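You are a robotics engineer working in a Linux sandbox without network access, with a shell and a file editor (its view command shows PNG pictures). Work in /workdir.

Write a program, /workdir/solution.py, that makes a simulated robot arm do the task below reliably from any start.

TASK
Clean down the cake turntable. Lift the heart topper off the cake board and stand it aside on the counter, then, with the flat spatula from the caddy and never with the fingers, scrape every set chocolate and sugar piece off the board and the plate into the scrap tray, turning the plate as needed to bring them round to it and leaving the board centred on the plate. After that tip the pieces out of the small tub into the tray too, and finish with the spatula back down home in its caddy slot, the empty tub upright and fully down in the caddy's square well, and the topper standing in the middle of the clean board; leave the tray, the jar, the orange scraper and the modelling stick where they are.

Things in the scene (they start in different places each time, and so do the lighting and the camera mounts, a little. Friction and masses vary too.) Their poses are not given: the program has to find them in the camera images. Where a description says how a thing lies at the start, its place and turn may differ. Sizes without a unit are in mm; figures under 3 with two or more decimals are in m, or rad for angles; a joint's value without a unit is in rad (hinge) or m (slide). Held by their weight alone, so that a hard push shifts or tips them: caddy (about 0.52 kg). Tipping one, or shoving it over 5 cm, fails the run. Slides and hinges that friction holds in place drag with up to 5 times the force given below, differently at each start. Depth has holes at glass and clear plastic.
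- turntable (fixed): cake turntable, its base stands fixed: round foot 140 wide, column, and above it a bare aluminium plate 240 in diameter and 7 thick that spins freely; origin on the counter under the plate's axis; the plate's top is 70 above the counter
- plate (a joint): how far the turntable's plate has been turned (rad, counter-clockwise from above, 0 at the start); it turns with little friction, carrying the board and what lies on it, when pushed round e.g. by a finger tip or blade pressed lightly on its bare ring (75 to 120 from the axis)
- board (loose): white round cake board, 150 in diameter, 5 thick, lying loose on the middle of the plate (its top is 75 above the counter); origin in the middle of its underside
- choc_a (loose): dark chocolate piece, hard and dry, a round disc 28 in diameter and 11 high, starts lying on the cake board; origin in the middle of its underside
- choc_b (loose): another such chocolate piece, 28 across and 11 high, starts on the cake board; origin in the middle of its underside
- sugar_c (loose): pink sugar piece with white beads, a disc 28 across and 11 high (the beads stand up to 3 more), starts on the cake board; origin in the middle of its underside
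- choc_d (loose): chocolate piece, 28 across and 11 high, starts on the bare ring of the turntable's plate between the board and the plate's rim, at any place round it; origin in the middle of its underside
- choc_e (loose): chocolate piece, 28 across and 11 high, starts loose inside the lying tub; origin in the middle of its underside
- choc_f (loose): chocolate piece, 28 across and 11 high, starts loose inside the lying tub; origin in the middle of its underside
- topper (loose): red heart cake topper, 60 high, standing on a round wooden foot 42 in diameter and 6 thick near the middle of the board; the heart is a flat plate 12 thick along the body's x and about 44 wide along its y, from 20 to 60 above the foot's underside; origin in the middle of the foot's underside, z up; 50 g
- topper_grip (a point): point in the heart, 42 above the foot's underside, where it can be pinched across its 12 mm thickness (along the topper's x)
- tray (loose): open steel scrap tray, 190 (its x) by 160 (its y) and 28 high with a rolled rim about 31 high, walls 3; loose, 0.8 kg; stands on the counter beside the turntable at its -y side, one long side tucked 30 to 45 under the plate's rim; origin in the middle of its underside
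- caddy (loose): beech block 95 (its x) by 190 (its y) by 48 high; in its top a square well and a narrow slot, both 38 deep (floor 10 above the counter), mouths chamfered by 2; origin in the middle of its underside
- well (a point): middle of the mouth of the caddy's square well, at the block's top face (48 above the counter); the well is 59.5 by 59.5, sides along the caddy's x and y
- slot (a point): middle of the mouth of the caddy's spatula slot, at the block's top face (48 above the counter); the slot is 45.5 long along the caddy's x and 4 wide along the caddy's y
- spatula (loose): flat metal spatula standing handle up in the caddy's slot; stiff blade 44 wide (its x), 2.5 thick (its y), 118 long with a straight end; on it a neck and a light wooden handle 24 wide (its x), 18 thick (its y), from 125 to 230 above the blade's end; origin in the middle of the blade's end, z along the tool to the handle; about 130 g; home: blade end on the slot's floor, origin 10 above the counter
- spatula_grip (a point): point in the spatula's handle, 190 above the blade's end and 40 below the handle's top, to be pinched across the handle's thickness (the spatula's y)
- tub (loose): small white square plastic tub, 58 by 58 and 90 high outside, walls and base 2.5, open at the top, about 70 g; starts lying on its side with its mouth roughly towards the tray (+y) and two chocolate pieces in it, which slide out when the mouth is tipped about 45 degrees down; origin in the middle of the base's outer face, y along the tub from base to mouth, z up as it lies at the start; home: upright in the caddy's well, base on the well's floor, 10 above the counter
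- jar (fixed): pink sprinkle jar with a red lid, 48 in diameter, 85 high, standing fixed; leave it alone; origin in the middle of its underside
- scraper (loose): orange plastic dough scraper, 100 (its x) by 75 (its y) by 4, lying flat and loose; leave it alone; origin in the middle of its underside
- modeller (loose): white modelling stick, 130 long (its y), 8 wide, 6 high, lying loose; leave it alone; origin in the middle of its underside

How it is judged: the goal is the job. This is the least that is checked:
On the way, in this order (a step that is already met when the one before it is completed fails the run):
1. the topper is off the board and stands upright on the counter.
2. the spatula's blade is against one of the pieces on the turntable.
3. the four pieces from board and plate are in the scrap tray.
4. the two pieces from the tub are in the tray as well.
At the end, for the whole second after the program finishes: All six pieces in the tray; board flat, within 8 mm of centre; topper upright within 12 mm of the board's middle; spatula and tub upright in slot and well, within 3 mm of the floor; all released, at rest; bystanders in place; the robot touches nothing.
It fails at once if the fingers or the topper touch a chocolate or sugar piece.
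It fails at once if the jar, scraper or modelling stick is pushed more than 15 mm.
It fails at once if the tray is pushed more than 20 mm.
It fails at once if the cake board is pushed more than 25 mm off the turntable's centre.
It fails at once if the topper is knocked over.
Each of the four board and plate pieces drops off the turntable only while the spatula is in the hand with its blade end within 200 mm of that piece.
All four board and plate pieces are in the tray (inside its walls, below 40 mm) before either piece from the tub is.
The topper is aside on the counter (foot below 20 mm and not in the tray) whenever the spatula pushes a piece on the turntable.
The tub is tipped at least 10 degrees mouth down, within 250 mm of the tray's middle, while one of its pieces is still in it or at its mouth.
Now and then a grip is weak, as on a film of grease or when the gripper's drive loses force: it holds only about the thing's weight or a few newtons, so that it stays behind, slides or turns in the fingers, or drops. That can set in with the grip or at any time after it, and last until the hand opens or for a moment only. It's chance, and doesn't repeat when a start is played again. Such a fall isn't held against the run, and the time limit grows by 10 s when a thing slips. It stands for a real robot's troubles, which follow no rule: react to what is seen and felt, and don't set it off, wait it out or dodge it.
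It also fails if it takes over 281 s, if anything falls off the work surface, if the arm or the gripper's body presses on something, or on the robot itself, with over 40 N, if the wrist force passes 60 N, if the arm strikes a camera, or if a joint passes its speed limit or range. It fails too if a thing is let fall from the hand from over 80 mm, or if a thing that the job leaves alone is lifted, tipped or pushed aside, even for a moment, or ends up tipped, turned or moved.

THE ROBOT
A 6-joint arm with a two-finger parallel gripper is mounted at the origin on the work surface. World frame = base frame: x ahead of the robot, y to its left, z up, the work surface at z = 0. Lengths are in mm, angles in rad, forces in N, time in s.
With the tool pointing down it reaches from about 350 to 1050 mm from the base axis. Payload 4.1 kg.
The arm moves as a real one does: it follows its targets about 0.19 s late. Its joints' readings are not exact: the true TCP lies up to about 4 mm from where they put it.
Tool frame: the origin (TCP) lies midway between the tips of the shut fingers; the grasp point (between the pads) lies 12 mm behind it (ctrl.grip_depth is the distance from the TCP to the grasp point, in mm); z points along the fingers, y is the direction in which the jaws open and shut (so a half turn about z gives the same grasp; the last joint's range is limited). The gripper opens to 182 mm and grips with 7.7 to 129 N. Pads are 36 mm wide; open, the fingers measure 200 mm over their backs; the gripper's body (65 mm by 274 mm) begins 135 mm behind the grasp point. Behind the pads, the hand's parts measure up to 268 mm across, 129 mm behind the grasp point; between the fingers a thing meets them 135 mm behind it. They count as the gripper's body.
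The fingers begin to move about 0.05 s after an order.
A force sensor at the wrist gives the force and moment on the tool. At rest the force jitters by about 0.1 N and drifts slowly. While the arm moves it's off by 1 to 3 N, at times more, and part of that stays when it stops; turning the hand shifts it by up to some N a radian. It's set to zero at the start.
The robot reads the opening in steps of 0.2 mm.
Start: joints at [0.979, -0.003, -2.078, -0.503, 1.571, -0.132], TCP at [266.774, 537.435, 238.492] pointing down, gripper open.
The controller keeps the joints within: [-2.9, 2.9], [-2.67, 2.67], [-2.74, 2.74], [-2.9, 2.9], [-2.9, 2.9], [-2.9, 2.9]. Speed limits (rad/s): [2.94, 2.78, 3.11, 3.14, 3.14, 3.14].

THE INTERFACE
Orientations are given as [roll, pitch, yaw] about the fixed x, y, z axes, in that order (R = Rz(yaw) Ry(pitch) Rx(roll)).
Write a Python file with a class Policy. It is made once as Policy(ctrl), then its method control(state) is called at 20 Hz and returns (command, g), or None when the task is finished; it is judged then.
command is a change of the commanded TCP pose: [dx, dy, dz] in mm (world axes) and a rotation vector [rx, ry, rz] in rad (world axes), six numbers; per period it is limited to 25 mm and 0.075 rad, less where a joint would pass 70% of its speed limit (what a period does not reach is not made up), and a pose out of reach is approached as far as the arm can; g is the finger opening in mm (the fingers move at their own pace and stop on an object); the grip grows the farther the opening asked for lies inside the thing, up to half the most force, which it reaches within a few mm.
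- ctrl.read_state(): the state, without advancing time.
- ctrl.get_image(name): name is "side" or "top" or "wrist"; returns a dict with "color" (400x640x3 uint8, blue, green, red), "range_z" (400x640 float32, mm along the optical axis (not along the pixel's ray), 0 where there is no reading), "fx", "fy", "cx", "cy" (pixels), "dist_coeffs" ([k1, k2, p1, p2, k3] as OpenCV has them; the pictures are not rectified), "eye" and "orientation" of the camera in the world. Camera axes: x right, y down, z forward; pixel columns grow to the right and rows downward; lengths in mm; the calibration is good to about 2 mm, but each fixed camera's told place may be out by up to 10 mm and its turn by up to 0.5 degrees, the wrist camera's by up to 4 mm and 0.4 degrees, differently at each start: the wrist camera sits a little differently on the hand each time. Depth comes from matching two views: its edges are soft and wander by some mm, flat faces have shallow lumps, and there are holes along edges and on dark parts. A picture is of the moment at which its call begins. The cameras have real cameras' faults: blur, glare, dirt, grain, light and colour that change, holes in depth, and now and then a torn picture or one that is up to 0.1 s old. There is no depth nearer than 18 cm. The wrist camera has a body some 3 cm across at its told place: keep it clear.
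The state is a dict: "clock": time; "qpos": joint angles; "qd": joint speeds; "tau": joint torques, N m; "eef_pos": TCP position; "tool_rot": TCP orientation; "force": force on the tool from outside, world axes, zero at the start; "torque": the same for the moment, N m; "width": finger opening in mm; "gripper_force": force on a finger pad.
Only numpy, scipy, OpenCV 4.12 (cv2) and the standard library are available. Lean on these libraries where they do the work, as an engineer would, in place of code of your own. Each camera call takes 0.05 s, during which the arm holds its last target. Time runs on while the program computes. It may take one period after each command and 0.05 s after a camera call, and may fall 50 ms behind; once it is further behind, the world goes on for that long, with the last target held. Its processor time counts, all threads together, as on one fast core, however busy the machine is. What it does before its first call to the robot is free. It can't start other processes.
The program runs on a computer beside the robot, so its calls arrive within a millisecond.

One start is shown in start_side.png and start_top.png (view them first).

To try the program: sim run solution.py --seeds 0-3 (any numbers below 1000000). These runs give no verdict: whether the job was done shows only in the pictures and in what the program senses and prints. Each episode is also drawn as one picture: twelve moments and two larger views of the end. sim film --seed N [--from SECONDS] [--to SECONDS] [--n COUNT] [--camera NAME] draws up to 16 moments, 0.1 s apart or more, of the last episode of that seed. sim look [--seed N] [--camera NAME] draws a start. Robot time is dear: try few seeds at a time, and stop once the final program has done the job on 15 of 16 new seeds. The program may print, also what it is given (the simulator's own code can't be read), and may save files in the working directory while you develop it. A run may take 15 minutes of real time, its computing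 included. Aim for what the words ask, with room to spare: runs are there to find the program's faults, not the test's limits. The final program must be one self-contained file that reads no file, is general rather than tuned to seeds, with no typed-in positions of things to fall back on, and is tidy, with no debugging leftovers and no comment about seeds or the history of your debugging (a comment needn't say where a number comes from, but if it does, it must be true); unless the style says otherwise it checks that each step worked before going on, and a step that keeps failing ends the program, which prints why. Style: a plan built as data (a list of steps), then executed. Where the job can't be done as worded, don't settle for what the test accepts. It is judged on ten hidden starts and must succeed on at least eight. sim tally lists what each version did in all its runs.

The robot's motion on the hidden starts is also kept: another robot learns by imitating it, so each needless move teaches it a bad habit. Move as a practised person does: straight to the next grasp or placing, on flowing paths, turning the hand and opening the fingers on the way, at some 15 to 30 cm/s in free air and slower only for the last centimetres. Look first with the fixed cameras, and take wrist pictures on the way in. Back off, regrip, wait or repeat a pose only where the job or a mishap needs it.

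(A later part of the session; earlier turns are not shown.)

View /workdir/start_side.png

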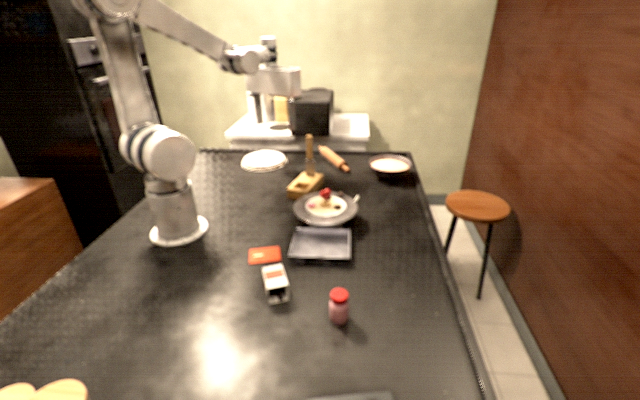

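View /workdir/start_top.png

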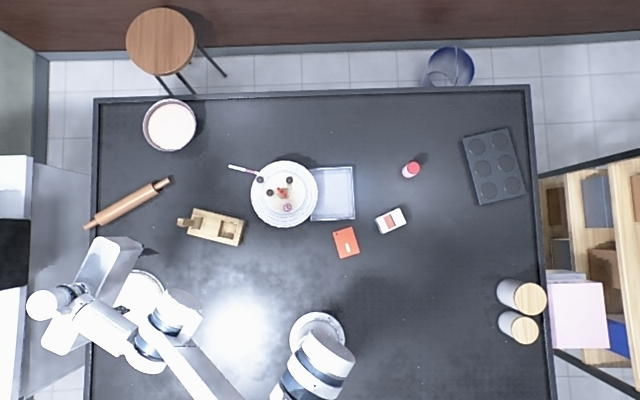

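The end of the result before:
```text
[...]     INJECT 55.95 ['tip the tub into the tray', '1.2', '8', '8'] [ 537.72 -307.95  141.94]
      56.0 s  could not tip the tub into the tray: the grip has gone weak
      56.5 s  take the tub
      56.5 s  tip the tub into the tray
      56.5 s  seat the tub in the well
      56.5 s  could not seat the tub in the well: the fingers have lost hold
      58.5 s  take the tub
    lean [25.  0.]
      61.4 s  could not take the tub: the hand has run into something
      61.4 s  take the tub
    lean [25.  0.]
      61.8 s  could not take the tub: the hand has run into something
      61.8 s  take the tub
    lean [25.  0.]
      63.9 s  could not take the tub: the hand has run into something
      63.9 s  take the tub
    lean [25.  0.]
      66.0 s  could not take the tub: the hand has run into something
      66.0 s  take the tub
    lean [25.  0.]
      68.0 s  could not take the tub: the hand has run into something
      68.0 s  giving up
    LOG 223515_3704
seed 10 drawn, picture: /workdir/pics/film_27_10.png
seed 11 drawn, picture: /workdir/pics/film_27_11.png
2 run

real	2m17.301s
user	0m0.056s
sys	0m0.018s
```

```bash
cd /workdir/dev && wc -l p*.py && cat p1_head.py p2_see.py
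```

```bash
cd /workdir/dev && cat p3_move.py p4_plan.py
```

```bash
cd /workdir/dev && head -c 29000 p5_job.py
```

```bash
cd /workdir/dev && tail -c +29001 p5_job.py; cat inj.py tail.py; ls pics | tail -20; ls /workdir /workdir/pics | tail -40
```

```text
     3 p.py
   161 p1_head.py
   323 p2_see.py
   381 p3_move.py
   173 p4_plan.py
   789 p5_job.py
     8 pk.py
    43 probe.py
  1353 probe2.py
  1421 probe3.py
  4655 total
"""Clean down the cake turntable.

The job is the list PLAN at the end of this file. Policy executes it step by step. Every step is a
generator that yields one arm command per period and raises Failed if its check does not hold.
Lengths are in mm, angles in rad, forces in N, time in s.
"""
from collections import namedtuple
from itertools import product

import cv2
import numpy as np
from scipy import ndimage
from scipy.optimize import least_squares
from scipy.spatial.transform import Rotation

# ---------------------------------------------------------------------------- the things' sizes

PLATE_R, PLATE_Z = 120.0, 70.0
BOARD_R, BOARD_Z = 75.0, 75.0
PIECE_R, PIECE_H = 14.0, 11.0
TRAY_HALF, TRAY_REACH = np.array([95.0, 80.0]), 163.0   # reach: from the plate's axis to its middle
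TOPPER_H, TOPPER_GRIP, HEART_THICK = 60.0, 42.0, 12.0
SPATULA_LEN, SPATULA_GRIP, BLADE_HALF = 230.0, 190.0, 22.0
HANDLE_WIDE, HANDLE_THICK = 24.0, 18.0
TUB_SIDE, TUB_LEN, TUB_GRIP = 58.0, 90.0, 70.0
CADDY_Z, FLOOR_Z = 48.0, 10.0
WELL_Y, SLOT_Y = -45.0, 55.0                            # along the caddy's y, from its middle

# A box (lowest and highest corner) with a hollow that opens at its +z face.
Shell = namedtuple("Shell", "low high hollow_low hollow_high")
CADDY = Shell((-47.5, -95, 0), (47.5, 95, CADDY_Z),
              (-29.75, WELL_Y - 29.75, FLOOR_Z), (29.75, WELL_Y + 29.75, CADDY_Z + 1))
TUB = Shell((-29, -29, 0), (29, 29, TUB_LEN), (-26.5, -26.5, 2.5), (26.5, 26.5, TUB_LEN + 1))

TUB_POINTS = np.array(list(product([-29, 29], [-29, 29], [0, 45, TUB_LEN])))

UP = np.array([0.0, 0.0, 1.0])


class Failed(Exception):
    """A step's check did not hold."""


class Slipped(Failed):
    """The grip has given, or the thing is no longer held as it was gripped."""


class Hopeless(Failed):
    """Something has happened that trying again cannot mend."""


# ---------------------------------------------------------------------------- geometry

def wrap(angle, period=2 * np.pi):
    return (angle + period / 2) % period - period / 2


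def heading(angle):
    return np.stack([np.cos(angle), np.sin(angle)], -1)


def bearing(vector):
    return np.arctan2(vector[1], vector[0])


def turn2(angle):
    return np.array([[np.cos(angle), -np.sin(angle)], [np.sin(angle), np.cos(angle)]])


def frame(origin=(0, 0, 0), rotvec=(0, 0, 0)):
    result = np.eye(4)
    result[:3, :3] = cv2.Rodrigues(np.array(rotvec, float))[0]
    result[:3, 3] = origin
    return result


def apply(transform, points):
    return np.asarray(points) @ transform[:3, :3].T + transform[:3, 3]


def lattice(*axes):
    return np.stack(np.meshgrid(*axes, indexing="ij"), -1).reshape(-1, len(axes))


# A pose is [x, y, z, yaw, tilt_x, tilt_y]: the hand points down, is turned by yaw and then tilted
# about a level axis. Yaw is not wrapped, so that it also tells how far the last joint is wound.

FLIP = frame(rotvec=(np.pi, 0, 0))


def down(xy, z, yaw):
    return np.array([xy[0], xy[1], z, yaw, 0.0, 0.0])


def shifted(pose, offset):
    return pose + np.r_[offset, 0.0, 0.0, 0.0]


def rotation(poses):
    poses = np.asarray(poses)
    zero = np.zeros_like(poses[..., 3])
    return (Rotation.from_rotvec(np.stack([poses[..., 4], poses[..., 5], zero], -1))
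            * Rotation.from_euler("xyz", np.stack([zero + np.pi, zero, poses[..., 3]], -1)))


def frame_of(pose):
    return frame(pose[:3], rotation(pose).as_rotvec())


def pose_of(tools):
    """The pose for each tool frame, with the last joint wound by no more than half a turn."""
    flat = np.reshape(tools, (-1, 4, 4))
    axis = np.cross(-UP, flat[:, :3, 2])
    sine = np.linalg.norm(axis, axis=1)
    tilt = axis * (np.arctan2(sine, -flat[:, 2, 2]) / np.maximum(sine, 1e-9))[:, None]
    yaw = bearing(Rotation.from_rotvec(-tilt).apply(flat[:, :3, 0]).T)
    poses = np.c_[flat[:, :3, 3], yaw, tilt[:, :2]]
    poses[:, 3] += 2 * np.pi * np.round(joints(poses)[:, 5] / (2 * np.pi))
    return poses.reshape(*np.shape(tools)[:-2], 6)


# ---------------------------------------------------------------------------- the arm's kinematics

# Link lengths, fitted to the arm's joint and TCP readings.
SHOULDER_Z, UPPER_ARM, FOREARM, WRIST_LINK, SIDE_OFFSET, HAND = 311.58, 448.26, 426.54, 222.74, 78.7, 315.54
JOINT_SPEED = np.array([2.94, 2.78, 3.11, 3.14, 3.14, 3.14])
# The joint ranges that plans may use: inside the limits, and away from singular postures.
JOINT_LOW = np.array([-2.8, -1.0, -2.68, -2.5, 0.36, -2.86])
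JOINT_HIGH = np.array([2.8, 1.7, -0.35, 2.5, 2.78, 2.86])


def joints(poses):
    """Joint angles for each of the poses, in the arm's starting posture."""
    poses = np.atleast_2d(poses)
    tool = rotation(poses).as_matrix()
    along = tool[:, :, 2]
    wrist = poses[:, :3] - HAND * along
    radius = np.sqrt(np.maximum(wrist[:, 0] ** 2 + wrist[:, 1] ** 2 - SIDE_OFFSET ** 2, 1.0))
    q1 = np.arctan2(wrist[:, 1], wrist[:, 0]) - np.arctan2(SIDE_OFFSET, radius)
    pitch = np.arctan2(-np.sum(along[:, :2] * heading(q1), 1), -along[:, 2])
    roll = np.arcsin(np.clip(np.sum(along[:, :2] * heading(q1 + np.pi / 2), 1), -1, 1))
    out, rise = radius - WRIST_LINK * np.cos(pitch), wrist[:, 2] + WRIST_LINK * np.sin(pitch) - SHOULDER_Z
    bend = np.arccos(np.clip((out ** 2 + rise ** 2 - UPPER_ARM ** 2 - FOREARM ** 2)
                             / (2 * UPPER_ARM * FOREARM), -1, 1))
    q2 = np.arctan2(out, rise) - np.arctan2(FOREARM * np.sin(bend), UPPER_ARM + FOREARM * np.cos(bend))
    flange_x = Rotation.from_euler("ZYX", np.c_[q1, pitch, roll]).inv().apply(tool[:, :, 0])
    wound = q1 - poses[:, 3]
    q6 = wound + wrap(np.arctan2(-flange_x[:, 1], flange_x[:, 0]) - wound)
    return np.c_[q1, q2, -bend, pitch - q2 - bend + np.pi / 2, roll + np.pi / 2, q6]


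def reachable(poses):
    q = joints(poses)
    return np.all((q >= JOINT_LOW) & (q <= JOINT_HIGH), 1)


def effort(start, end):
    """How much the joints move between poses."""
    return np.abs(joints(end) - joints(start)) @ [1.0, 1.0, 1.0, 0.7, 0.7, 0.6]


# ---------------------------------------------------------------------------- pictures

WRIST_ROWS = 258        # below this row the wrist camera sees only the gripper's body


class View:
    """A picture as points in the world, levelled on the counter.

    `height` is each pixel's height above the counter (nan without depth), `counter` the counter's z.
    """
    _rays = {}

    def __init__(self, name, images, pivot=None, correction=(0, 0, 0)):
        image = images[-1]
        rows = WRIST_ROWS if name == "wrist" else None
        self.camera = np.array([[image["fx"], 0, image["cx"]], [0, image["fy"], image["cy"]], [0, 0, 1]])
        self.distortion = np.asarray(image["dist_coeffs"], float)
        if name not in self._rays:
            shape = image["range_z"][:rows].shape
            pixels = lattice(np.arange(shape[0]), np.arange(shape[1]))[:, None, ::-1].astype(np.float32)
            flat = cv2.undistortPoints(pixels, self.camera, self.distortion).reshape(*shape, 2)
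            self._rays[name] = np.dstack([flat, np.ones(shape, np.float32)])
        self.rays = self._rays[name]
        self.color = np.mean([i["color"][:rows] for i in images], 0, dtype=np.float32)
        depths = np.array([i["range_z"][:rows] for i in images])
        count = (depths > 0).sum(0, dtype=np.float32)
        self.depth = np.where(count > 0, depths.sum(0) / np.maximum(count, 1), np.nan)
        self.told = frame(np.add(image["eye"], correction),
                          Rotation.from_euler("xyz", image["orientation"]).as_rotvec())
        self.pose = self.told
        self._level(self.told[:3, 3] if pivot is None else pivot)
        self.points = cv2.transform(self.rays * self.depth[..., None], self.pose[:3])
        self.height = self.points[..., 2] - np.float32(self.counter)

    def _level(self, pivot):
        """Turn the picture about the pivot so that the counter is level."""
        points = apply(self.pose, (self.rays[::5, ::5] * self.depth[::5, ::5, None]).reshape(-1, 3))
        points = points[(np.abs(points[:, 2]) < 30) & (np.hypot(*(points - pivot)[:, :2].T) < 700)]
        if len(points) < 200:
            raise Failed("the camera does not see the counter")
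        basis = np.c_[points[:, :2] - pivot[:2], np.ones(len(points))]
        plane = np.array([0, 0, np.median(points[:, 2])])
        for band in (12, 7, 4, 3):
            near = np.abs(basis @ plane - points[:, 2]) < band
            plane = np.linalg.lstsq(basis[near], points[near, 2], rcond=None)[0]
        self.pose = frame(pivot, (-plane[1], plane[0], 0)) @ frame(-pivot) @ self.pose
        self.counter = plane[2]

    def pixels(self, points):
        local = apply(np.linalg.inv(self.pose), points)
        flat = local[..., :2] / np.maximum(local[..., 2:], 1)
        r2 = np.sum(flat ** 2, -1, keepdims=True)
        flat = flat * (1 + self.distortion[0] * r2 + self.distortion[1] * r2 ** 2)
        return flat * self.camera.diagonal()[:2] + self.camera[:2, 2]

    def sample(self, image, xy, height):
        """The image's values where the places xy (rows, columns, 2) at this height appear."""
        points = np.dstack([xy, np.full(xy.shape[:2], height + self.counter)])
        return cv2.remap(image, self.pixels(points).astype(np.float32), None, cv2.INTER_NEAREST,
                         borderValue=(np.nan,) * 3)

    def cloud(self, xy, radius, low, high):
        """The points between two heights near a place, with z as height above the counter."""
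        band = (self.height > low) & (self.height < high)
        points = self.points[band] - [0, 0, self.counter]
        return points[np.hypot(*(points[:, :2] - xy).T) < radius]


class Relief:
    """Heights above the counter on a grid."""
    CELL, SHAPE = 5.0, (230, 380)

    def __init__(self, points):
        self.origin = np.array([-100.0, -950.0])
        cells = np.rint((points[:, :2] - self.origin) / self.CELL).astype(int)
        inside = np.all((cells >= 0) & (cells < self.SHAPE), 1)
        flat, size = np.ravel_multi_index(cells[inside].T, self.SHAPE), np.prod(self.SHAPE)
        count = np.bincount(flat, minlength=size)
        mean = np.bincount(flat, points[inside, 2], size) / np.maximum(count, 1)
        self.grid = np.where(count > 0, mean, np.nan).reshape(self.SHAPE).astype(np.float32)

    def places(self):
        return lattice(*map(np.arange, self.SHAPE)).reshape(*self.SHAPE, 2) * self.CELL + self.origin

    def at(self, xy, grid=None):
        cells = ((xy - self.origin) / self.CELL + 0.5).astype(np.int32)
        grid = self.grid if grid is None else grid
        return grid[np.clip(cells[..., 0], 0, self.SHAPE[0] - 1), np.clip(cells[..., 1], 0, self.SHAPE[1] - 1)]

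    def blobs(self, low, areas):
        """Middles of the patches higher than `low` whose area lies in the given range."""
        _, _, stats, middles = cv2.connectedComponentsWithStats((self.grid > low).astype(np.uint8))
        area = stats[1:, cv2.CC_STAT_AREA] * self.CELL ** 2
        return middles[1:, ::-1][(area > areas[0]) & (area < areas[1])] * self.CELL + self.origin

    def misfit(self, template, placings):
        """For each placing (x, y, yaw), the mean capped difference from the template's heights."""
        placings = np.float32(placings)
        cos, sin = np.cos(placings[:, 2:]), np.sin(placings[:, 2:])
        x, y, height = np.float32(template).T
        xy = np.dstack([placings[:, :1] + cos * x - sin * y, placings[:, 1:2] + sin * x + cos * y])
        return np.nan_to_num(np.minimum(np.abs(self.at(xy) - height), 25), nan=12).mean(1)

    def match(self, template, placings):
        """The best placing of the template, refined from the best of those given, and its misfit."""
        if not len(placings):
            return None, np.inf
        best = placings[np.argmin(self.misfit(template, placings))]
        steps = lattice(*[np.arange(-2, 3)] * 3)
        for size in ((4, 4, 0.06), (2, 2, 0.025)):
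            placings = best + steps * size
            misfit = self.misfit(template, placings)
            best = placings[np.argsort(misfit)[:5]].mean(0)
        return best, misfit.min()


def outline(half_x, half_y, height, spacing=12.0):
    """Template points along a rectangle."""
    xs = np.linspace(-half_x, half_x, int(2 * half_x / spacing) + 2)
    ys = np.linspace(-half_y, half_y, int(2 * half_y / spacing) + 2)[1:-1]
    return np.vstack([lattice(xs, [-half_y, half_y], [height]), lattice([-half_x, half_x], ys, [height])])


def hoop(radius, height, count=36):
    return np.c_[radius * heading(np.arange(count) * 2 * np.pi / count), np.full(count, height)]


TURNTABLE_SHAPE = np.vstack([hoop(60, BOARD_Z), hoop(100, PLATE_Z), hoop(113, PLATE_Z), hoop(130, 0)])
CADDY_SHAPE = np.vstack([outline(41, 88, CADDY_Z, 16), outline(57, 104, 0, 20),
                         outline(16, 16, FLOOR_Z, 8) + [0, WELL_Y, 0]])
LYING_TUB_SHAPE = np.vstack([outline(39, 23, TUB_SIDE), outline(22, 8, TUB_SIDE), outline(53, 37, 0)])
TRAY_SHAPE = np.vstack([outline(94, 79, 22, 6), outline(78, 63, 2), outline(108, 93, 0)])
TRAY_SHAPE = TRAY_SHAPE[TRAY_SHAPE[:, 1] < 30]      # its +y side lies under the plate


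def placings_near(middles, span, yaws):
    offsets = np.arange(-span, span + 1, 8.0)
    return np.reshape([lattice(x + offsets, y + offsets, yaws) for x, y in middles], (-1, 3))


def find(relief, name, template, placings, tolerance):
    best, misfit = relief.match(template, placings)
    if misfit > tolerance:
        raise Failed(f"the {name} is not to be seen")
    return best


def find_tray(relief, axis):
    """The tray as (x, y, yaw), its y pointing at the turntable's axis."""
    around = np.arange(0, 2 * np.pi, 0.04)
    return find(relief, "tray", TRAY_SHAPE, np.c_[axis + TRAY_REACH * heading(around), around + np.pi / 2], 11)


def find_disc(view, guess, radius, top, drop):
    """Middle of a round edge at height `top` beyond which the surface falls by `drop` or more."""
    middle = np.array(guess, float)
    spokes = heading(np.arange(90) * np.pi / 45)
    for span in (26, 12):
        radii = radius + np.arange(-span, span + 0.5)
        height = view.sample(view.height, middle + spokes[:, None] * radii[:, None], top)
        level = np.clip((height - top) / drop + 1, 0, 1)
        clear = ~np.any(height > top + 5, 1) & (np.isnan(height).mean(1) < 0.25)
        level = np.nan_to_num(level, nan=0.5)
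        clear &= (level[:, :5].mean(1) > 0.7) & (level[:, -5:].mean(1) < 0.3)
        if clear.sum() < 20:
            raise Failed("too little of the turntable is in view")
        edge = middle + spokes[clear] * (radii[0] - 0.5 + level[clear].sum(1))[:, None]
        middle = least_squares(lambda c: np.hypot(*(edge - c).T) - radius, middle, loss="soft_l1").x
    return middle


def surface_height(view, middle, radii, nominal):
    """Height of the ring-shaped surface between two radii."""
    xy = middle + heading(np.arange(72) * np.pi / 36)[:, None] * np.linspace(*radii, 6)[:, None]
    height = view.sample(view.height, xy, nominal)
    height = height[np.abs(height - nominal) < 6]
    if len(height) < 60:
        raise Failed("too little of the turntable is in view")
    return float(np.median(height))


def find_pieces(view, axis, board, expected):
    """Middles of the pieces on plate and board; an expected piece is kept where the hand hides it.

    A dark spot without depth counts as chocolate.
    """
    cell, steps = 2.0, np.arange(-124, 125, 2.0)
    xy = axis + lattice(steps, steps).reshape(len(steps), len(steps), 2)
    ground = surface_height(view, axis, (85, 112), PLATE_Z)
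    height = view.sample(view.height, xy, ground + 12)
    gray = view.sample(view.color, xy, ground + 12).mean(2)
    rise = height - ground - (BOARD_Z - PLATE_Z) * (np.linalg.norm(xy - board, axis=2) < BOARD_R)
    gap = np.isnan(height)
    patches, _ = ndimage.label(gap)
    hidden = np.isin(patches, patches[ndimage.binary_dilation(rise > 30, iterations=2) & gap]) | (rise > 22)
    dark = gap & (gray < 0.6 * np.nanmedian(gray))
    solid = ((rise > 4.5) | dark) & ~ndimage.binary_dilation(hidden)
    disc = cv2.getStructuringElement(cv2.MORPH_ELLIPSE, (15, 15)).astype(np.float32)
    cover = cv2.filter2D(solid.astype(np.float32), -1, disc / disc.sum(), borderType=cv2.BORDER_CONSTANT)
    pieces = [p for p in expected if hidden[np.linalg.norm(xy - p, axis=2) < PIECE_R + 4].mean() > 0.12]
    for piece in pieces:
        cover[np.linalg.norm(xy - piece, axis=2) < 1.7 * PIECE_R] = 0
    while cover.max() > 0.45:
        peak = xy[np.unravel_index(np.argmax(cover), cover.shape)]
        distance = np.linalg.norm(xy - peak, axis=2)
        pieces.append(xy[solid & (distance < PIECE_R + cell)].mean(0))
        cover[distance < 1.7 * PIECE_R] = 0
    return pieces


def find_heart(view, guess, foot, reach):
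    """The standing topper as (x, y, bearing of its width), from the top of the heart."""
    points = view.cloud(guess, reach, foot + 0.55 * TOPPER_H, foot + TOPPER_H + 8)
    if len(points) < 12:
        raise Failed("the topper is not standing where it should")
    points = points[points[:, 2] > np.percentile(points[:, 2], 90) - 14, :2]
    points = points[np.hypot(*(points - np.median(points, 0)).T) < 28]
    axes = np.linalg.svd(points - points.mean(0), full_matrices=False)[2]
    return np.r_[np.percentile(points @ axes.T, [4, 96], axis=0).mean(0) @ axes, bearing(axes[0])]


def find_handle(points):
    """The spatula's frame in the tool's, from the top and the front face of its handle."""
    points = points[(np.abs(points[:, 1]) < 4) & (points[:, 2] < 45) & (np.abs(points[:, 0]) < 60)]
    if len(points) < 60:
        return None
    top = np.percentile(points[:, 2], 15)
    face = points[points[:, 2] > top + 9]
    for band in (12, 4, 1.5):
        if len(face) < 15:
            return None
        line = np.polyfit(face[:, 2], face[:, 0], 1)
        face = face[np.abs(np.polyval(line, face[:, 2]) - face[:, 0]) < band]
    turn = frame(rotvec=(0, np.arctan(line[0]), 0))
    local = apply(turn.T, points)
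    front = np.median(apply(turn.T, face)[:, 0])
    end = local[(local[:, 0] < front - 4) & (local[:, 0] > front - 18), 2]
    if len(end) < 20:
        return None
    return turn @ frame((front - HANDLE_WIDE / 2, 0, np.median(end) + SPATULA_LEN))


def lying_tub(placing, surface):
    """The tub's frame (origin in its base, z to the mouth, x up) as it lies at (x, y, mouth's bearing)."""
    mouth = np.r_[heading(placing[2]), 0]
    result = frame(np.r_[placing[:2], surface + TUB_SIDE / 2] - mouth * TUB_LEN / 2)
    result[:3, :3] = np.c_[UP, np.cross(mouth, UP), mouth]
    return result


def tub_middle(tub):
    return apply(tub, (0, 0, TUB_LEN / 2))[:2]


def label_contrast(view, tub):
    """Positive if the lying tub's mouth is where its frame says: the label is on the half nearer the base."""
    blue = []
    for side in (1, -1):
        face = apply(tub, lattice([TUB_SIDE / 2], np.arange(-12, 13, 4), TUB_LEN / 2 + side * np.arange(10, 25, 2)))
        blue.append(np.nanmedian(view.sample(view.color, face[None, :, :2], face[:, 2].mean() - view.counter)[..., 0]))
    return (blue[0] - blue[1]) / (blue[0] + blue[1] + 1)


def find_lying_tub(view, relief, middles, surface=0.0):
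    placing = find(relief, "tub", LYING_TUB_SHAPE + surface * UP,
                   placings_near(middles, 24, np.arange(0, np.pi, 0.2)), 14)
    ends = [lying_tub(placing + [0, 0, turn], view.counter + surface) for turn in (0, np.pi)]
    return ends[int(label_contrast(view, ends[0]) < 0)]


def box_depths(origin, inverse_rays, low, high):
    """Depths at which rays enter and leave a box."""
    a, b = ((np.float32(corner - origin))[:, None, None] * inverse_rays for corner in (low, high))
    return np.minimum(a, b).max(0), np.maximum(a, b).min(0)


def draw_shell(shell, camera, rays, background):
    """The depth picture of a shell, seen from `camera` (a frame given in the shell's)."""
    inverse = 1 / (np.tensordot(np.float32(camera[:3, :3]), rays, 1) + np.float32(1e-9))
    enter, leave = box_depths(camera[:3, 3], inverse, shell.low, shell.high)
    hollow_enter, hollow_leave = box_depths(camera[:3, 3], inverse, shell.hollow_low, shell.hollow_high)
    depth = np.where((hollow_enter <= enter) & (hollow_leave > enter), hollow_leave, enter)
    return cv2.GaussianBlur(np.where(enter < leave, depth, background), (0, 0), 1.0)


def fit_shell(view, shell, guess, freedoms):
    """Move a shell until its drawn depth matches the picture's.

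    `freedoms` are the indices of the shell's own shifts (0..2) and turns (3..5) that may change.
    Returns its frame and the share of its pixels that agree with the picture.
    """
    corners = lattice(*zip(shell.low, shell.high))
    middle = corners.mean(0)
    seen = view.pixels(apply(guess, corners))
    (u0, v0), (u1, v1) = np.maximum(seen.min(0) - 8, 0).astype(int), (seen.max(0) + 9).astype(int)
    depth = view.depth[v0:max(v1, 0), u0:max(u1, 0)]
    if np.isfinite(depth).sum() < 200:
        return guess, 0.0
    rays = np.ascontiguousarray(view.rays[v0:v1, u0:u1].transpose(2, 0, 1))
    descent = np.maximum(-np.tensordot(view.pose[2, :3], rays, 1), 0.1)
    background = np.float32((view.pose[2, 3] - view.counter) / descent)
    units = np.eye(6)[list(freedoms)] * [1, 1, 1, 0.02, 0.02, 0.02]

    def moved(pose, change):
        return pose @ frame(middle + change[:3], change[3:]) @ frame(-middle)

    def drawn(pose):
        return draw_shell(shell, np.linalg.inv(pose) @ view.pose, rays, background)

    pose = guess
    for softness in (8, 8, 8, 4, 2.5, 1.5, 1.5):
        model = drawn(pose)
        slopes = np.array([drawn(moved(pose, unit)) - drawn(moved(pose, -unit)) for unit in units]) / 2
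        spread = np.hypot(softness / 2, np.hypot(*np.gradient(model)))
        error = np.nan_to_num((depth - model) / spread, nan=1e4)
        weight = 1 / (1 + (error / softness) ** 2)
        basis = (slopes * weight / spread).reshape(len(units), -1)
        change = np.linalg.solve(basis @ basis.T + np.eye(len(units)), basis @ (error * weight).ravel())
        pose = moved(pose, change @ units)
    covered = model < background - 5
    return pose, float(np.mean(np.abs(error[covered]) < 3)) if covered.any() else 0.0
```

```text
# ---------------------------------------------------------------------------- paths

PERIOD = 0.05
FAST, NEAR, STROKE = 280.0, 60.0, 90.0      # speeds: free air, last centimetres, scraping
ACCELERATION, TURN_RATE = 700.0, 1.3
METRIC = np.array([1, 1, 1, 170, 170, 170])     # a radian counts as this many mm of path

# A straight move to `pose`; the corner there is rounded over `blend` mm.
Leg = namedtuple("Leg", "pose speed blend", defaults=(FAST, 0.0))


def span(change):
    return np.linalg.norm(change * METRIC, axis=-1)


def trace(start, legs, spacing=2.5):
    """Closely spaced poses along the legs, and the speed allowed at each."""
    corners, kept = [start], []
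    for leg in legs:
        if span(leg.pose - corners[-1]) > 0.05:
            corners.append(leg.pose)
            kept.append(leg)
    poses, speeds = [start], [FAST]

    def extend(via, end, speed_from, speed_to):
        begin = poses[-1]
        length = span(via - begin) + span(end - via)
        if length > 0.01:
            u = np.linspace(0, 1, int(length / spacing) + 3)[1:, None]
            poses.extend((1 - u) ** 2 * begin + 2 * u * (1 - u) * via + u ** 2 * end)
            speeds.extend(speed_from + (speed_to - speed_from) * u[:, 0])

    for i, leg in enumerate(kept):
        back = corners[i] - leg.pose
        ahead = corners[i + 2] - leg.pose if i + 1 < len(kept) else None
        blend = 0 if ahead is None else min(leg.blend, span(leg.pose - poses[-1]), span(ahead) / 2)
        entry = leg.pose + back * blend / span(back)
        extend((poses[-1] + entry) / 2, entry, leg.speed, leg.speed)
        if blend:
            extend(leg.pose, leg.pose + ahead * blend / span(ahead), leg.speed, kept[i + 1].speed)
    return np.array(poses), np.array(speeds)


def schedule(poses, speeds, start_speed=0.0, end_speed=0.0):
    """One pose per period along a traced path, within the limits of speed and acceleration."""
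    if len(poses) < 3:
        return poses[-1:]
    change = np.diff(poses, axis=0)
    length = span(change)
    turned = rotation(poses)
    least_time = np.maximum(np.max(np.abs(np.diff(joints(poses), axis=0)) / (0.55 * JOINT_SPEED), 1),
                            (turned[1:] * turned[:-1].inv()).magnitude() / TURN_RATE)
    limit = np.minimum(speeds[1:], length / np.maximum(least_time, 1e-9))
    curvature = span(np.diff(change / length[:, None], axis=0)) / length[1:]
    speed = np.r_[start_speed, np.minimum(np.minimum(limit[1:], limit[:-1]),
                                          np.sqrt(ACCELERATION / np.maximum(curvature, 1e-9))), end_speed]
    for i in range(len(length)):
        speed[i + 1] = min(speed[i + 1], np.sqrt(speed[i] ** 2 + 2 * ACCELERATION * length[i]))
    for i in reversed(range(len(length))):
        speed[i] = min(speed[i], np.sqrt(speed[i + 1] ** 2 + 2 * ACCELERATION * length[i]))
    duration = 2 * length / (speed[1:] + speed[:-1])
    begins = np.r_[0, np.cumsum(duration)]
    times = np.linspace(0, begins[-1], int(np.ceil(begins[-1] / PERIOD)) + 1)[1:]
    i = np.minimum(np.searchsorted(begins, times) - 1, len(length) - 1)
    elapsed = times - begins[i]
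    covered = elapsed * (speed[i] + (speed[i + 1] - speed[i]) * elapsed / duration[i] / 2)
    return poses[i] + change[i] * (covered / length[i])[:, None]


# ---------------------------------------------------------------------------- what is where

# Points on the hand, in the tool frame: the gripper's body, the camera and the wrist.
HAND_BODY = np.vstack([lattice([-33, 0, 33], np.linspace(-137, 137, 9), [-140, -195, -250]),
                       lattice([63, 93], [-15, 15], [-228, -258]),
                       hoop(48, -290, 6), hoop(48, -350, 6)])
NOTHING = np.zeros((0, 3))


def finger_points(opening):
    return lattice([-18, 18], [-opening / 2 - 9, opening / 2 + 9], [0, -45, -90])


class Scene:
    """What the cameras have shown. Places are (x, y), placings (x, y, yaw); a thing in the hand is None."""

    def __init__(self, view):
        arm = ndimage.binary_dilation(view.height > 255, iterations=5)      # with its soft edges
        self.relief = relief = Relief(view.points[~arm & (view.height > -30)] - [0, 0, view.counter])
        self.counter = view.counter
        self.axis = find(relief, "turntable", TURNTABLE_SHAPE,
                         placings_near(relief.blobs(45, (30000, 80000)), 24, [0.0]), 12)[:2]
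        self.caddy = find(relief, "caddy", CADDY_SHAPE,
                          placings_near(relief.blobs(33, (8000, 32000)), 24, np.arange(0, 2 * np.pi, 0.17)), 11)
        self.tray = find_tray(relief, self.axis)
        self.tub = find_lying_tub(view, relief, relief.blobs(40, (3000, 11000)))
        self.topper = find_heart(view, self.axis, BOARD_Z, 50)
        self.topper_foot = BOARD_Z
        self.board = self.axis.copy()
        self.pieces = None              # those on the turntable, once they have been seen closely
        self.drops = []                 # where along the tray's length pieces have left the plate
        self.spatula_home = True
        self.aligned = False
        self._map_the_rest(view)

    def _map_the_rest(self, view):
        """Heights of the things that the job doesn't use, and the room for standing something down."""
        grid = self.relief.grid
        unseen = np.isnan(grid)
        rest = cv2.medianBlur(np.where(unseen, cv2.dilate(np.nan_to_num(grid), None), grid), 3)
        rest[rest < 12] = 0
        patches, _ = ndimage.label(rest > CADDY_Z + 15)
        spatula = patches[self._disc(self.slot(), 40) & (patches > 0)]
        known = (ndimage.binary_dilation(np.isin(patches, spatula), iterations=3)
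                 | self._disc(self.axis, PLATE_R + 12) | self._rectangle(self.caddy, (60, 108))
                 | ndimage.binary_dilation(self._footprint(self.tub), iterations=3))
        self.rest = np.where(known, 0, rest)
        # Flat things are lost in the depth's noise, but are lighter than the counter.
        color = np.nan_to_num(view.sample(view.color, self.relief.places(), 0)).astype(np.uint8)
        lighter = cv2.subtract(color, cv2.medianBlur(color, 41)).max(2) > 30
        taken = (known | (rest > 0) | lighter | ndimage.binary_opening(unseen, iterations=2)
                 | self._rectangle(self.tray, TRAY_HALF))
        self.room = cv2.distanceTransform(np.uint8(~taken), cv2.DIST_L2, 5) * Relief.CELL

    def _polygon(self, corners):
        cells = np.rint((corners - self.relief.origin) / Relief.CELL).astype(np.int32)
        return cv2.fillConvexPoly(np.zeros(Relief.SHAPE, np.uint8), cells[:, ::-1].copy(), 1) > 0

    def _disc(self, middle, radius):
        return self._polygon(middle + hoop(radius, 0)[:, :2])

    def _rectangle(self, placing, half):
        corners = np.array([[1, 1], [1, -1], [-1, -1], [-1, 1]]) * half
        return self._polygon(placing[:2] + corners @ turn2(placing[2]).T)

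    def _footprint(self, tub):
        return self._polygon(cv2.convexHull(np.float32(apply(tub, TUB_POINTS)[:, :2]))[:, 0])

    def align(self, view):
        """Carry a close view of the turntable over to what only the top camera has seen."""
        axis = find_disc(view, self.axis, PLATE_R, PLATE_Z, 45)
        shift = axis - self.axis
        for place in (self.axis, self.board, self.tray, self.caddy, self.topper, self.tub[:, 3], self.relief.origin):
            place[:2] += shift
        self.tub[2, 3] = view.counter + TUB_SIDE / 2
        self.aligned = True

    def surface(self, xy):
        """Height of what a thing dropped here would stand on."""
        if np.linalg.norm(xy - self.axis) < PLATE_R:
            return BOARD_Z if np.linalg.norm(xy - self.board) < BOARD_R else PLATE_Z
        return CADDY_Z if np.all(np.abs((xy - self.caddy[:2]) @ turn2(self.caddy[2])) < CADDY.high[:2]) else 0.0

    def newcomers(self, view, near, radius, highest):
        """Points (x, y, height) of the patches near a place that stand above everything known."""
        relief = Relief(view.cloud(near, radius, -20, highest))
        places = relief.places()
        new = ndimage.binary_opening(relief.grid > self.relief.at(places, self.obstacles()) + 8, np.ones((2, 2)))
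        patches, count = ndimage.label(new)
        found = [np.c_[places[patches == i], relief.grid[patches == i]] for i in range(1, count + 1)]
        return sorted((patch for patch in found if len(patch) >= 9), key=len, reverse=True)

    def slot(self):
        return self.caddy[:2] + turn2(self.caddy[2]) @ [0, SLOT_Y]

    def well(self):
        return self.caddy[:2] + turn2(self.caddy[2]) @ [0, WELL_Y]

    def obstacles(self):
        """The height of everything that stands on the counter now, widened by 15 mm."""
        grid = self.rest.copy()
        things = [(self._disc(self.axis, PLATE_R), BOARD_Z + (0 if self.pieces == [] else PIECE_H + 3)),
                  (self._rectangle(self.tray, TRAY_HALF), 31), (self._rectangle(self.caddy, (48, 95)), CADDY_Z)]
        if self.spatula_home:
            things.append((self._disc(self.slot(), 22), FLOOR_Z + SPATULA_LEN))
        if self.topper is not None:
            things.append((self._disc(self.topper[:2], 24), self.topper_foot + TOPPER_H))
        if self.tub is not None:
            things.append((self._footprint(self.tub), apply(self.tub, TUB_POINTS)[:, 2].max() - self.counter))
        for mask, height in things:
            grid[mask] = np.maximum(grid[mask], height)
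        return cv2.dilate(grid, cv2.getStructuringElement(cv2.MORPH_ELLIPSE, (7, 7)))

    def clearance(self, poses, points, obstacles):
        """For each pose, how far the lowest of the hand's points stays above what is under it."""
        poses = np.atleast_2d(poses)
        world = points @ rotation(poses).as_matrix().transpose(0, 2, 1) + poses[:, None, :3]
        return np.min(world[..., 2] - self.counter - self.relief.at(world[..., :2], obstacles), 1)

    def route(self, start, end, points):
        """Legs of the lowest arch from start to end that keeps the points clear of everything."""
        obstacles = self.obstacles()
        needed = min(25, self.clearance([start, end], points, obstacles).min() - 1)
        base = max(start[2], end[2])
        for rise, (first, second) in product((None, 0, 25, 50, 80, 120, 170, 220),
                                             ((0.3, 0.7), (0.1, 0.7), (0.3, 0.9), (0.0, 1.0))):
            legs = []
            for share in () if rise is None else (first, second):
                via = start + (end - start) * share
                via[2] = base + rise
                legs.append(Leg(via, FAST, 90))
            poses = trace(start, legs + [Leg(end)], spacing=18)[0]
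            if reachable(poses[1:]).all() and self.clearance(poses, points, obstacles).min() >= needed:
                return legs
        raise Failed("there is no free path")


# ---------------------------------------------------------------------------- the arm

START_TCP = (266.774, 537.435, 238.492)
MAX_SHIFT, MAX_TURN = 24.0, 0.073       # per period
FIRM_GRIP = 45.0
# A joint that reverses sticks until its target is about this far ahead.
STICKING = np.array([0.013, 0.009, 0.013, 0.008, 0.006, 0.0])


class Arm:
    """Motions, as generators of commands, and the cameras."""

    def __init__(self, ctrl, state):
        self.ctrl, self.state = ctrl, state
        self.target = self.sent = down(START_TCP, START_TCP[2], self.pose()[3])
        self.speed = 0.0                # with which the last path ended
        self.way_out = np.zeros(3)      # the straight move with which the next path must begin
        self.turning_point = joints(self.target)[0]     # per joint, the farthest it has gone in its direction
        self.direction, self.kick = np.zeros(6), np.zeros(6)
        self.free_force = 0.0           # the vertical force before the last descent touched
        self.opening = state["width"]
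        self.held_width = None          # the opening while something is gripped
        self.load = NOTHING             # points on the gripped thing, in the tool frame
        self.weakened = False           # whether this grip has given at any time
        self.camera_offset = np.zeros(3)

    def tool(self):
        return frame(self.state["eef_pos"], Rotation.from_euler("xyz", self.state["tool_rot"]).as_rotvec())

    def pose(self):
        return pose_of(self.tool())

    def holds(self):
        return self.held_width is not None

    def grip_is_weak(self):
        return self.holds() and self.state["gripper_force"] < FIRM_GRIP

    def _against_sticking(self, pose):
        """A fading offset to the pose that helps reversing joints to break away, so the hand stays on its path."""
        q, *probes = joints(np.vstack([pose, pose + np.diag(0.1 / METRIC)]))
        moved = q - self.turning_point
        direction = np.where(np.abs(moved) > 0.0004, np.sign(moved), self.direction)
        self.kick = 0.78 * self.kick + STICKING * (direction - self.direction) / 2
        self.turning_point = np.where(moved * direction > 0, q, self.turning_point)
        self.direction = direction
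        return np.linalg.lstsq((probes - q).T, self.kick, rcond=1e-3)[0] * 0.1 / METRIC

    def send(self, pose, in_contact=False, mind_grip=True):
        """One period's command. Raises Slipped when the thing is lost, or when the grip first gives."""
        aim = pose if in_contact else pose + self._against_sticking(pose)
        shift = aim[:3] - self.sent[:3]
        turn = (rotation(aim) * rotation(self.sent).inv()).as_rotvec()
        share = 1 / max(1, np.linalg.norm(shift) / MAX_SHIFT, np.linalg.norm(turn) / MAX_TURN)
        aim = self.sent + share * (aim - self.sent)
        command = np.r_[share * shift, (rotation(aim) * rotation(self.sent).inv()).as_rotvec()]
        self.target, self.sent, self.speed = pose, aim, 0.0
        yield command
        if self.holds() and self.state["width"] < self.held_width - 4:
            self.held_width, self.load = None, NOTHING
            raise Slipped("the fingers have lost hold")
        if self.grip_is_weak() and not self.weakened:
            self.weakened = True
            if mind_grip:
                raise Slipped("the grip has gone weak")

    def wait(self, seconds):
        for _ in range(round(seconds / PERIOD)):
            yield from self.send(self.target)

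    def settle(self, speed=12.0):
        """Let the arm catch up with its target."""
        for _ in range(16):
            before = self.pose()
            yield from self.send(self.target)
            if span(self.pose() - before) < speed * PERIOD and span(self.pose() - self.target) < 4:
                return

    def stop(self):
        """Aim for where the arm is now."""
        yield from self.send(self.pose(), in_contact=True, mind_grip=False)

    def follow(self, legs, end_speed=0.0, opening=None, force_limit=25.0):
        """Move along the legs. A new opening is taken up once the fingers are on their way out."""
        start, force = self.target, self.state["force"].copy()
        clear = np.linalg.norm(self.way_out)
        self.way_out = np.zeros(3)
        for pose in schedule(*trace(start, legs), self.speed, end_speed):
            if opening is not None and np.linalg.norm(self.state["eef_pos"] - start[:3]) >= clear:
                self.opening = opening
            yield from self.send(pose)
            force += 0.1 * (self.state["force"] - force)
            if np.linalg.norm(self.state["force"] - force) > force_limit and span(pose - start) > 25:
                yield from self.stop()
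                self.way_out = 30 * UP
                raise Failed("the hand has run into something")
        self.opening = self.opening if opening is None else opening
        self.speed = end_speed

    def lower(self, *stages):
        """Go straight down through stages of (z, speed, force). True if that force stopped the hand."""
        felt, waited = [], 0
        while waited < 6:
            felt.append(self.state["force"][2])
            self.free_force = np.median(felt[:7])
            _, _, force = next((s for s in stages if self.state["eef_pos"][2] > s[0]), stages[-1])
            if felt[-1] - self.free_force > force:
                here = np.r_[self.target[:2], self.state["eef_pos"][2], self.target[3:]]
                yield from self.send(shifted(here, 1.5 * UP), in_contact=True, mind_grip=False)
                yield from self.send(here, in_contact=True, mind_grip=False)
                return True
            speed = next((s[1] for s in stages if self.target[2] > s[0]), 0)
            speed = min(speed, 9) if self.weakened else speed       # the load may have slid
            waited += speed == 0
            yield from self.send(shifted(self.target, -UP * speed * PERIOD), mind_grip=False)
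        return False

    def press_along(self, poses, force):
        """Follow the poses, but at the height that keeps the load pressed down with this force."""
        trim, start = 0.0, self.state["eef_pos"][2]
        for pose in poses:
            excess = self.state["force"][2] - self.free_force - force
            trim = np.clip(trim + 0.035 * excess, -3, 6)
            z = self.state["eef_pos"][2] + np.clip(0.15 * excess, -1.5, 3) + trim
            yield from self.send(np.r_[pose[:2], z, pose[3:]], in_contact=True)
            if self.state["eef_pos"][2] < start - 5:
                raise Slipped("the load is sliding up in the fingers")

    def _fingers_rest(self):
        yield from self.wait(2 * PERIOD)
        for _ in range(30):
            before = self.state["width"]
            yield from self.send(self.target)
            if abs(self.state["width"] - before) < 0.5:
                return

    def grip(self, width, load):
        opening, self.opening = self.opening, width - 9
        yield from self._fingers_rest()
        if abs(self.state["width"] - width) > 3.5:
            closed_to, self.opening = self.state["width"], opening
            yield from self._fingers_rest()
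            raise Failed(f"the fingers closed to {closed_to:.0f} mm instead of {width:.0f}")
        self.held_width, self.load = self.state["width"], load

    def release(self, opening, way_out=(0, 0, 0)):
        self.held_width, self.load, self.weakened = None, NOTHING, False
        self.opening, self.way_out = opening, np.asarray(way_out, float)
        yield from self._fingers_rest()

    def look(self, name="wrist", count=1):
        self.state = self.ctrl.read_state()
        tool = self.tool()
        images = [self.ctrl.get_image(name) for _ in range(count)]
        if name != "wrist":
            return View(name, images)
        return View(name, images, tool[:3, 3], tool[:3, :3] @ self.camera_offset)

    def in_hand(self, view):
        """The points near the fingers, in the tool frame."""
        near = view.depth < 420
        return apply(np.linalg.inv(self.tool()) @ view.told, view.rays[near] * view.depth[near, None])

    def calibrate_camera(self):
        """Find how the wrist camera sits on the hand from where it sees the open pads."""
        self.camera_offset = np.zeros(3)
        points = self.in_hand(self.look())
        points = points[(np.abs(points[:, 2] + 52) < 16) & (np.abs(points[:, 0]) < 30)]
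        pads = [points[np.abs(points[:, 1] - side * self.state["width"] / 2) < 12] for side in (1, -1)]
        if min(map(len, pads)) < 50:
            raise Failed("the wrist camera does not see the fingers")
        self.camera_offset[0] = 17.0 - np.mean([np.percentile(pad[:, 0], 95) for pad in pads])
        self.camera_offset[1] = -np.mean([np.median(pad[:, 1]) for pad in pads])


# ---------------------------------------------------------------------------- planning the strokes

BLADE_GAP = 4.0         # between the blade's end and the surface that it scrapes
BLADE_CARRY = 102.0     # height of the blade's end between strokes
RING_R = 98.0           # where the blade presses to turn the plate
DROP_HALF = 42.0        # pieces leave the plate no farther than this from the tray's centre line

Stroke = namedtuple("Stroke", "piece start direction length side")


def plan_stroke(scene, pieces):
    """The best straight push of one piece over the rim into the tray, or None if none can be reached."""
    outward, along = -heading(scene.tray[2] + np.pi / 2), heading(scene.tray[2])
    centre_line = (scene.tray[:2] - scene.axis) @ along
    best, best_cost = None, np.inf
    for (i, piece), side, offset in product(enumerate(pieces), np.linspace(-DROP_HALF, DROP_HALF, 9), (0, -7, 7)):
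        across = centre_line + side
        edge = scene.axis + across * along + np.sqrt(PLATE_R ** 2 - across ** 2) * outward
        direction = (edge - piece) / np.linalg.norm(edge - piece)
        radial = piece - scene.board
        on_ring = np.linalg.norm(radial) > BOARD_R
        if direction @ outward < 0.7 or (on_ring and direction @ radial < 0.75 * np.linalg.norm(radial)):
            continue
        normal = np.array([-direction[1], direction[0]])
        start = piece - (PIECE_R + 7) * direction + offset * normal
        length = (edge - start) @ direction - 6
        room = 12.0
        for other in pieces[:i] + pieces[i + 1:]:
            ahead, aside = (other - start) @ direction, abs((other - start) @ normal)
            room = min(room, np.hypot(max(-ahead, ahead - length - 2 * PIECE_R, 0), max(aside - BLADE_HALF, 0))
                       - PIECE_R - 1)
        crowding = sum(max(30 - abs(side - drop), 0) for drop in scene.drops)
        cost = (-20 * min(room, 8) + 0.3 * length + 0.4 * crowding + 0.1 * abs(side) + 3 * abs(offset)
                - 60 * (direction @ outward))
        if cost < best_cost:
            best, best_cost = Stroke(i, start, direction, length, side), cost
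    return best


def slot_middle(places, bearings):
    """Where the blade has most play in the slot, from the moments with which its walls bore on it there.

    Both are given along the caddy's x and y, the places from where the spatula was gripped.
    """
    play, stiffness = 0.75, 0.9     # mm each way; N m per mm beyond that
    middles = np.arange(-2.5, 2.51, 0.05)[:, None, None]
    offset = np.asarray(places) - middles
    misfit = np.asarray(bearings) + stiffness * (offset - np.clip(offset, -play, play))
    weight = np.exp(-np.log1p((misfit / 0.12) ** 2).sum(1) / 2 - middles[:, 0] ** 2 / 2)
    return np.sum(weight * middles[:, 0], 0) / weight.sum(0)


def plan_turn(scene, angle, hand):
    """Bearing at which to set the blade on the ring for turning the plate by `angle`, and the hand's yaw."""
    options = []
    for where, half_turns in product(np.arange(-np.pi, np.pi, np.pi / 12), (-2, -1, 0, 1)):
        begin, end = (scene.axis + RING_R * heading(where + a) for a in (0, angle))
        yaw = where + np.pi / 2 + half_turns * np.pi
        if all(np.linalg.norm(piece - begin) > BLADE_HALF + PIECE_R + 10 for piece in scene.pieces):
            options.append((where, yaw, down(begin, hand[2], yaw), down(end, hand[2], yaw + angle)))
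    fit = reachable([o[2] for o in options]) & reachable([o[3] for o in options])
    if not fit.any():
        raise Failed("there is no place for the blade on the plate's ring")
    then = down(scene.axis - 80 * heading(scene.tray[2] + np.pi / 2), hand[2],
                hand[3] + wrap(scene.tray[2] - hand[3], np.pi))
    return min((o for o, ok in zip(options, fit) if ok), key=lambda o: span(o[2] - hand) + span(then - o[3]))[:2]


# ---------------------------------------------------------------------------- planning with the tub

POUR_ANGLE = np.radians(58)
# How far the hand leans towards the mouth when it grips, best first. The more it leans, the more it
# must tilt to pour, and the less to stand the tub up.
LEANS = np.radians([25, 30, 20, 15, 10, 0, -10])
TUB_STANDOFF = 85.0      # how far before the grasp the hand looks at the tub


def tub_grip(lean, depth):
    """The tool's frame in the tub's: across its sides near the mouth, the camera towards the base."""
    along = np.array([-np.cos(lean), 0, -np.sin(lean)])
    camera = np.array([np.sin(lean), 0, -np.cos(lean)])
    result = frame([4, 0, TUB_GRIP] + depth * along)
    result[:3, :3] = np.c_[camera, np.cross(along, camera), along]
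    return result


def plan_pour(scene, grip, hand, then, angle):
    """Poses that take the tub from level above the tray to tipped mouth down by `angle`, or None.

    The tub turns about the lower lip of its mouth. It may face any way and be rolled a little.
    """
    side = min((0, -30, 30), key=lambda s: sum(max(40 - abs(s - drop), 0) for drop in scene.drops))
    landing = scene.tray[:2] + turn2(scene.tray[2]) @ [side, -20]
    lip = frame(rotvec=(0, -np.pi / 2, 0)) @ frame((TUB_SIDE / 2, 0, -TUB_LEN))     # the mouth towards -x
    stages = np.linspace(0, 1, 5)
    facings, rolls = np.arange(-np.pi, np.pi, np.pi / 18), np.array([0, -0.2, 0.2])
    places = np.array([frame(np.r_[landing + 25 * heading(f), scene.counter + 45], f * UP) for f in facings])
    tips = np.array([[frame(rotvec=(0, -angle * s, 0)) @ frame(rotvec=(roll * s, 0, 0)) for s in stages]
                     for roll in rolls])
    poses = pose_of(places[:, None, None] @ tips @ lip @ grip).reshape(-1, len(stages), 6)
    rolled = np.tile(np.abs(rolls), len(facings))
    possible = reachable(poses[:, -1] + np.r_[20 * UP, 0, 0, 0]) & (np.ptp(poses[..., 3], axis=1) < 1)
    if not possible.any():
        return None
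    poses, rolled = poses[possible], rolled[possible]
    points = np.vstack([HAND_BODY, finger_points(TUB_SIDE), apply(np.linalg.inv(grip), TUB_POINTS)])
    lift = np.maximum(14 - scene.clearance(poses.reshape(-1, 6), points, scene.obstacles()), 0).reshape(len(poses), -1)
    lift[:, 0] += 25
    poses[..., 2] += np.maximum(lift, np.linspace(lift[:, 0], lift[:, -1], len(stages), axis=1))
    cost = (effort(hand, poses[:, 0]) + effort(poses[:, 0], poses[:, -1]) + effort(poses[:, 0], then)
            + lift[:, -1] / 25 + 2 * rolled)
    cost[(lift[:, -1] > 45) | ~reachable(poses.reshape(-1, 6)).reshape(len(poses), -1).all(1)] = np.inf
    return poses[np.argmin(cost)] if np.isfinite(cost.min()) else None


def standing_tub(xy, z, yaw):
    return frame(np.r_[xy, z], yaw * UP)


def seated_tub(scene, quarter):
    return standing_tub(scene.well(), scene.counter + FLOOR_Z, scene.caddy[2] + quarter * np.pi / 2)


def backwards(pose):
    return -rotation(pose).apply(UP)


def plan_seat(scene, grip):
    """From which of the well's sides (in quarter turns) the hand can seat the tub, or None."""
    obstacles = scene.obstacles()
    options = []
    for quarter in range(4):
        pose = pose_of(seated_tub(scene, quarter) @ grip)
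        poses = [pose, shifted(pose, 70 * UP), shifted(pose, 55 * backwards(pose) + 30 * UP)]
        clearance = scene.clearance(poses, HAND_BODY, obstacles).min()
        if clearance > 12 and reachable(poses).all():
            options.append((min(clearance, 50) + 40 * np.sin(joints(pose)[0, 4]), quarter))
    return max(options)[1] if options else None


def tub_grasp_pose(tub, grip, skew):
    middle = np.array([0, 0, TUB_GRIP])
    return pose_of(tub @ frame(middle, (skew, 0, 0)) @ frame(-middle) @ grip)


def plan_tub_grasp(scene, depth, must_pour):
    """(tub's frame, grip, skew) of a grasp in reach, if possible one with which the tub can also be seated.

    Skew is the angle by which the hand must be off square because the arm's range ends there.
    """
    obstacles = scene.obstacles()
    if scene.tub[2, 2] > 0.7:
        ways = [(scene.tub @ frame(rotvec=quarter * np.pi / 2 * UP), 0.0) for quarter in range(4)]
    else:
        ways = [(scene.tub, skew) for skew in np.radians([0, 7, -7, 12, -12, 18, -18])]
    fallback = None
    for lean in LEANS:
        grip = tub_grip(lean, depth)
        for tub, skew in ways:
            pose = tub_grasp_pose(tub, grip, skew)
            poses = [pose, shifted(pose, 70 * UP), shifted(pose, TUB_STANDOFF * backwards(pose)),
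                     tub_grasp_pose(tub, grip, 2.2 * skew)]
            if reachable(poses).all() and scene.clearance(poses, HAND_BODY, obstacles).min() > 12:
                if not must_pour or plan_pour(scene, grip, pose, pose, POUR_ANGLE) is not None:
                    if plan_seat(scene, grip) is not None:
                        return tub, grip, skew
                    fallback = fallback or (tub, grip, skew)
                break
    if fallback is None:
        raise Failed("the tub is out of the arm's reach")
    return fallback
```

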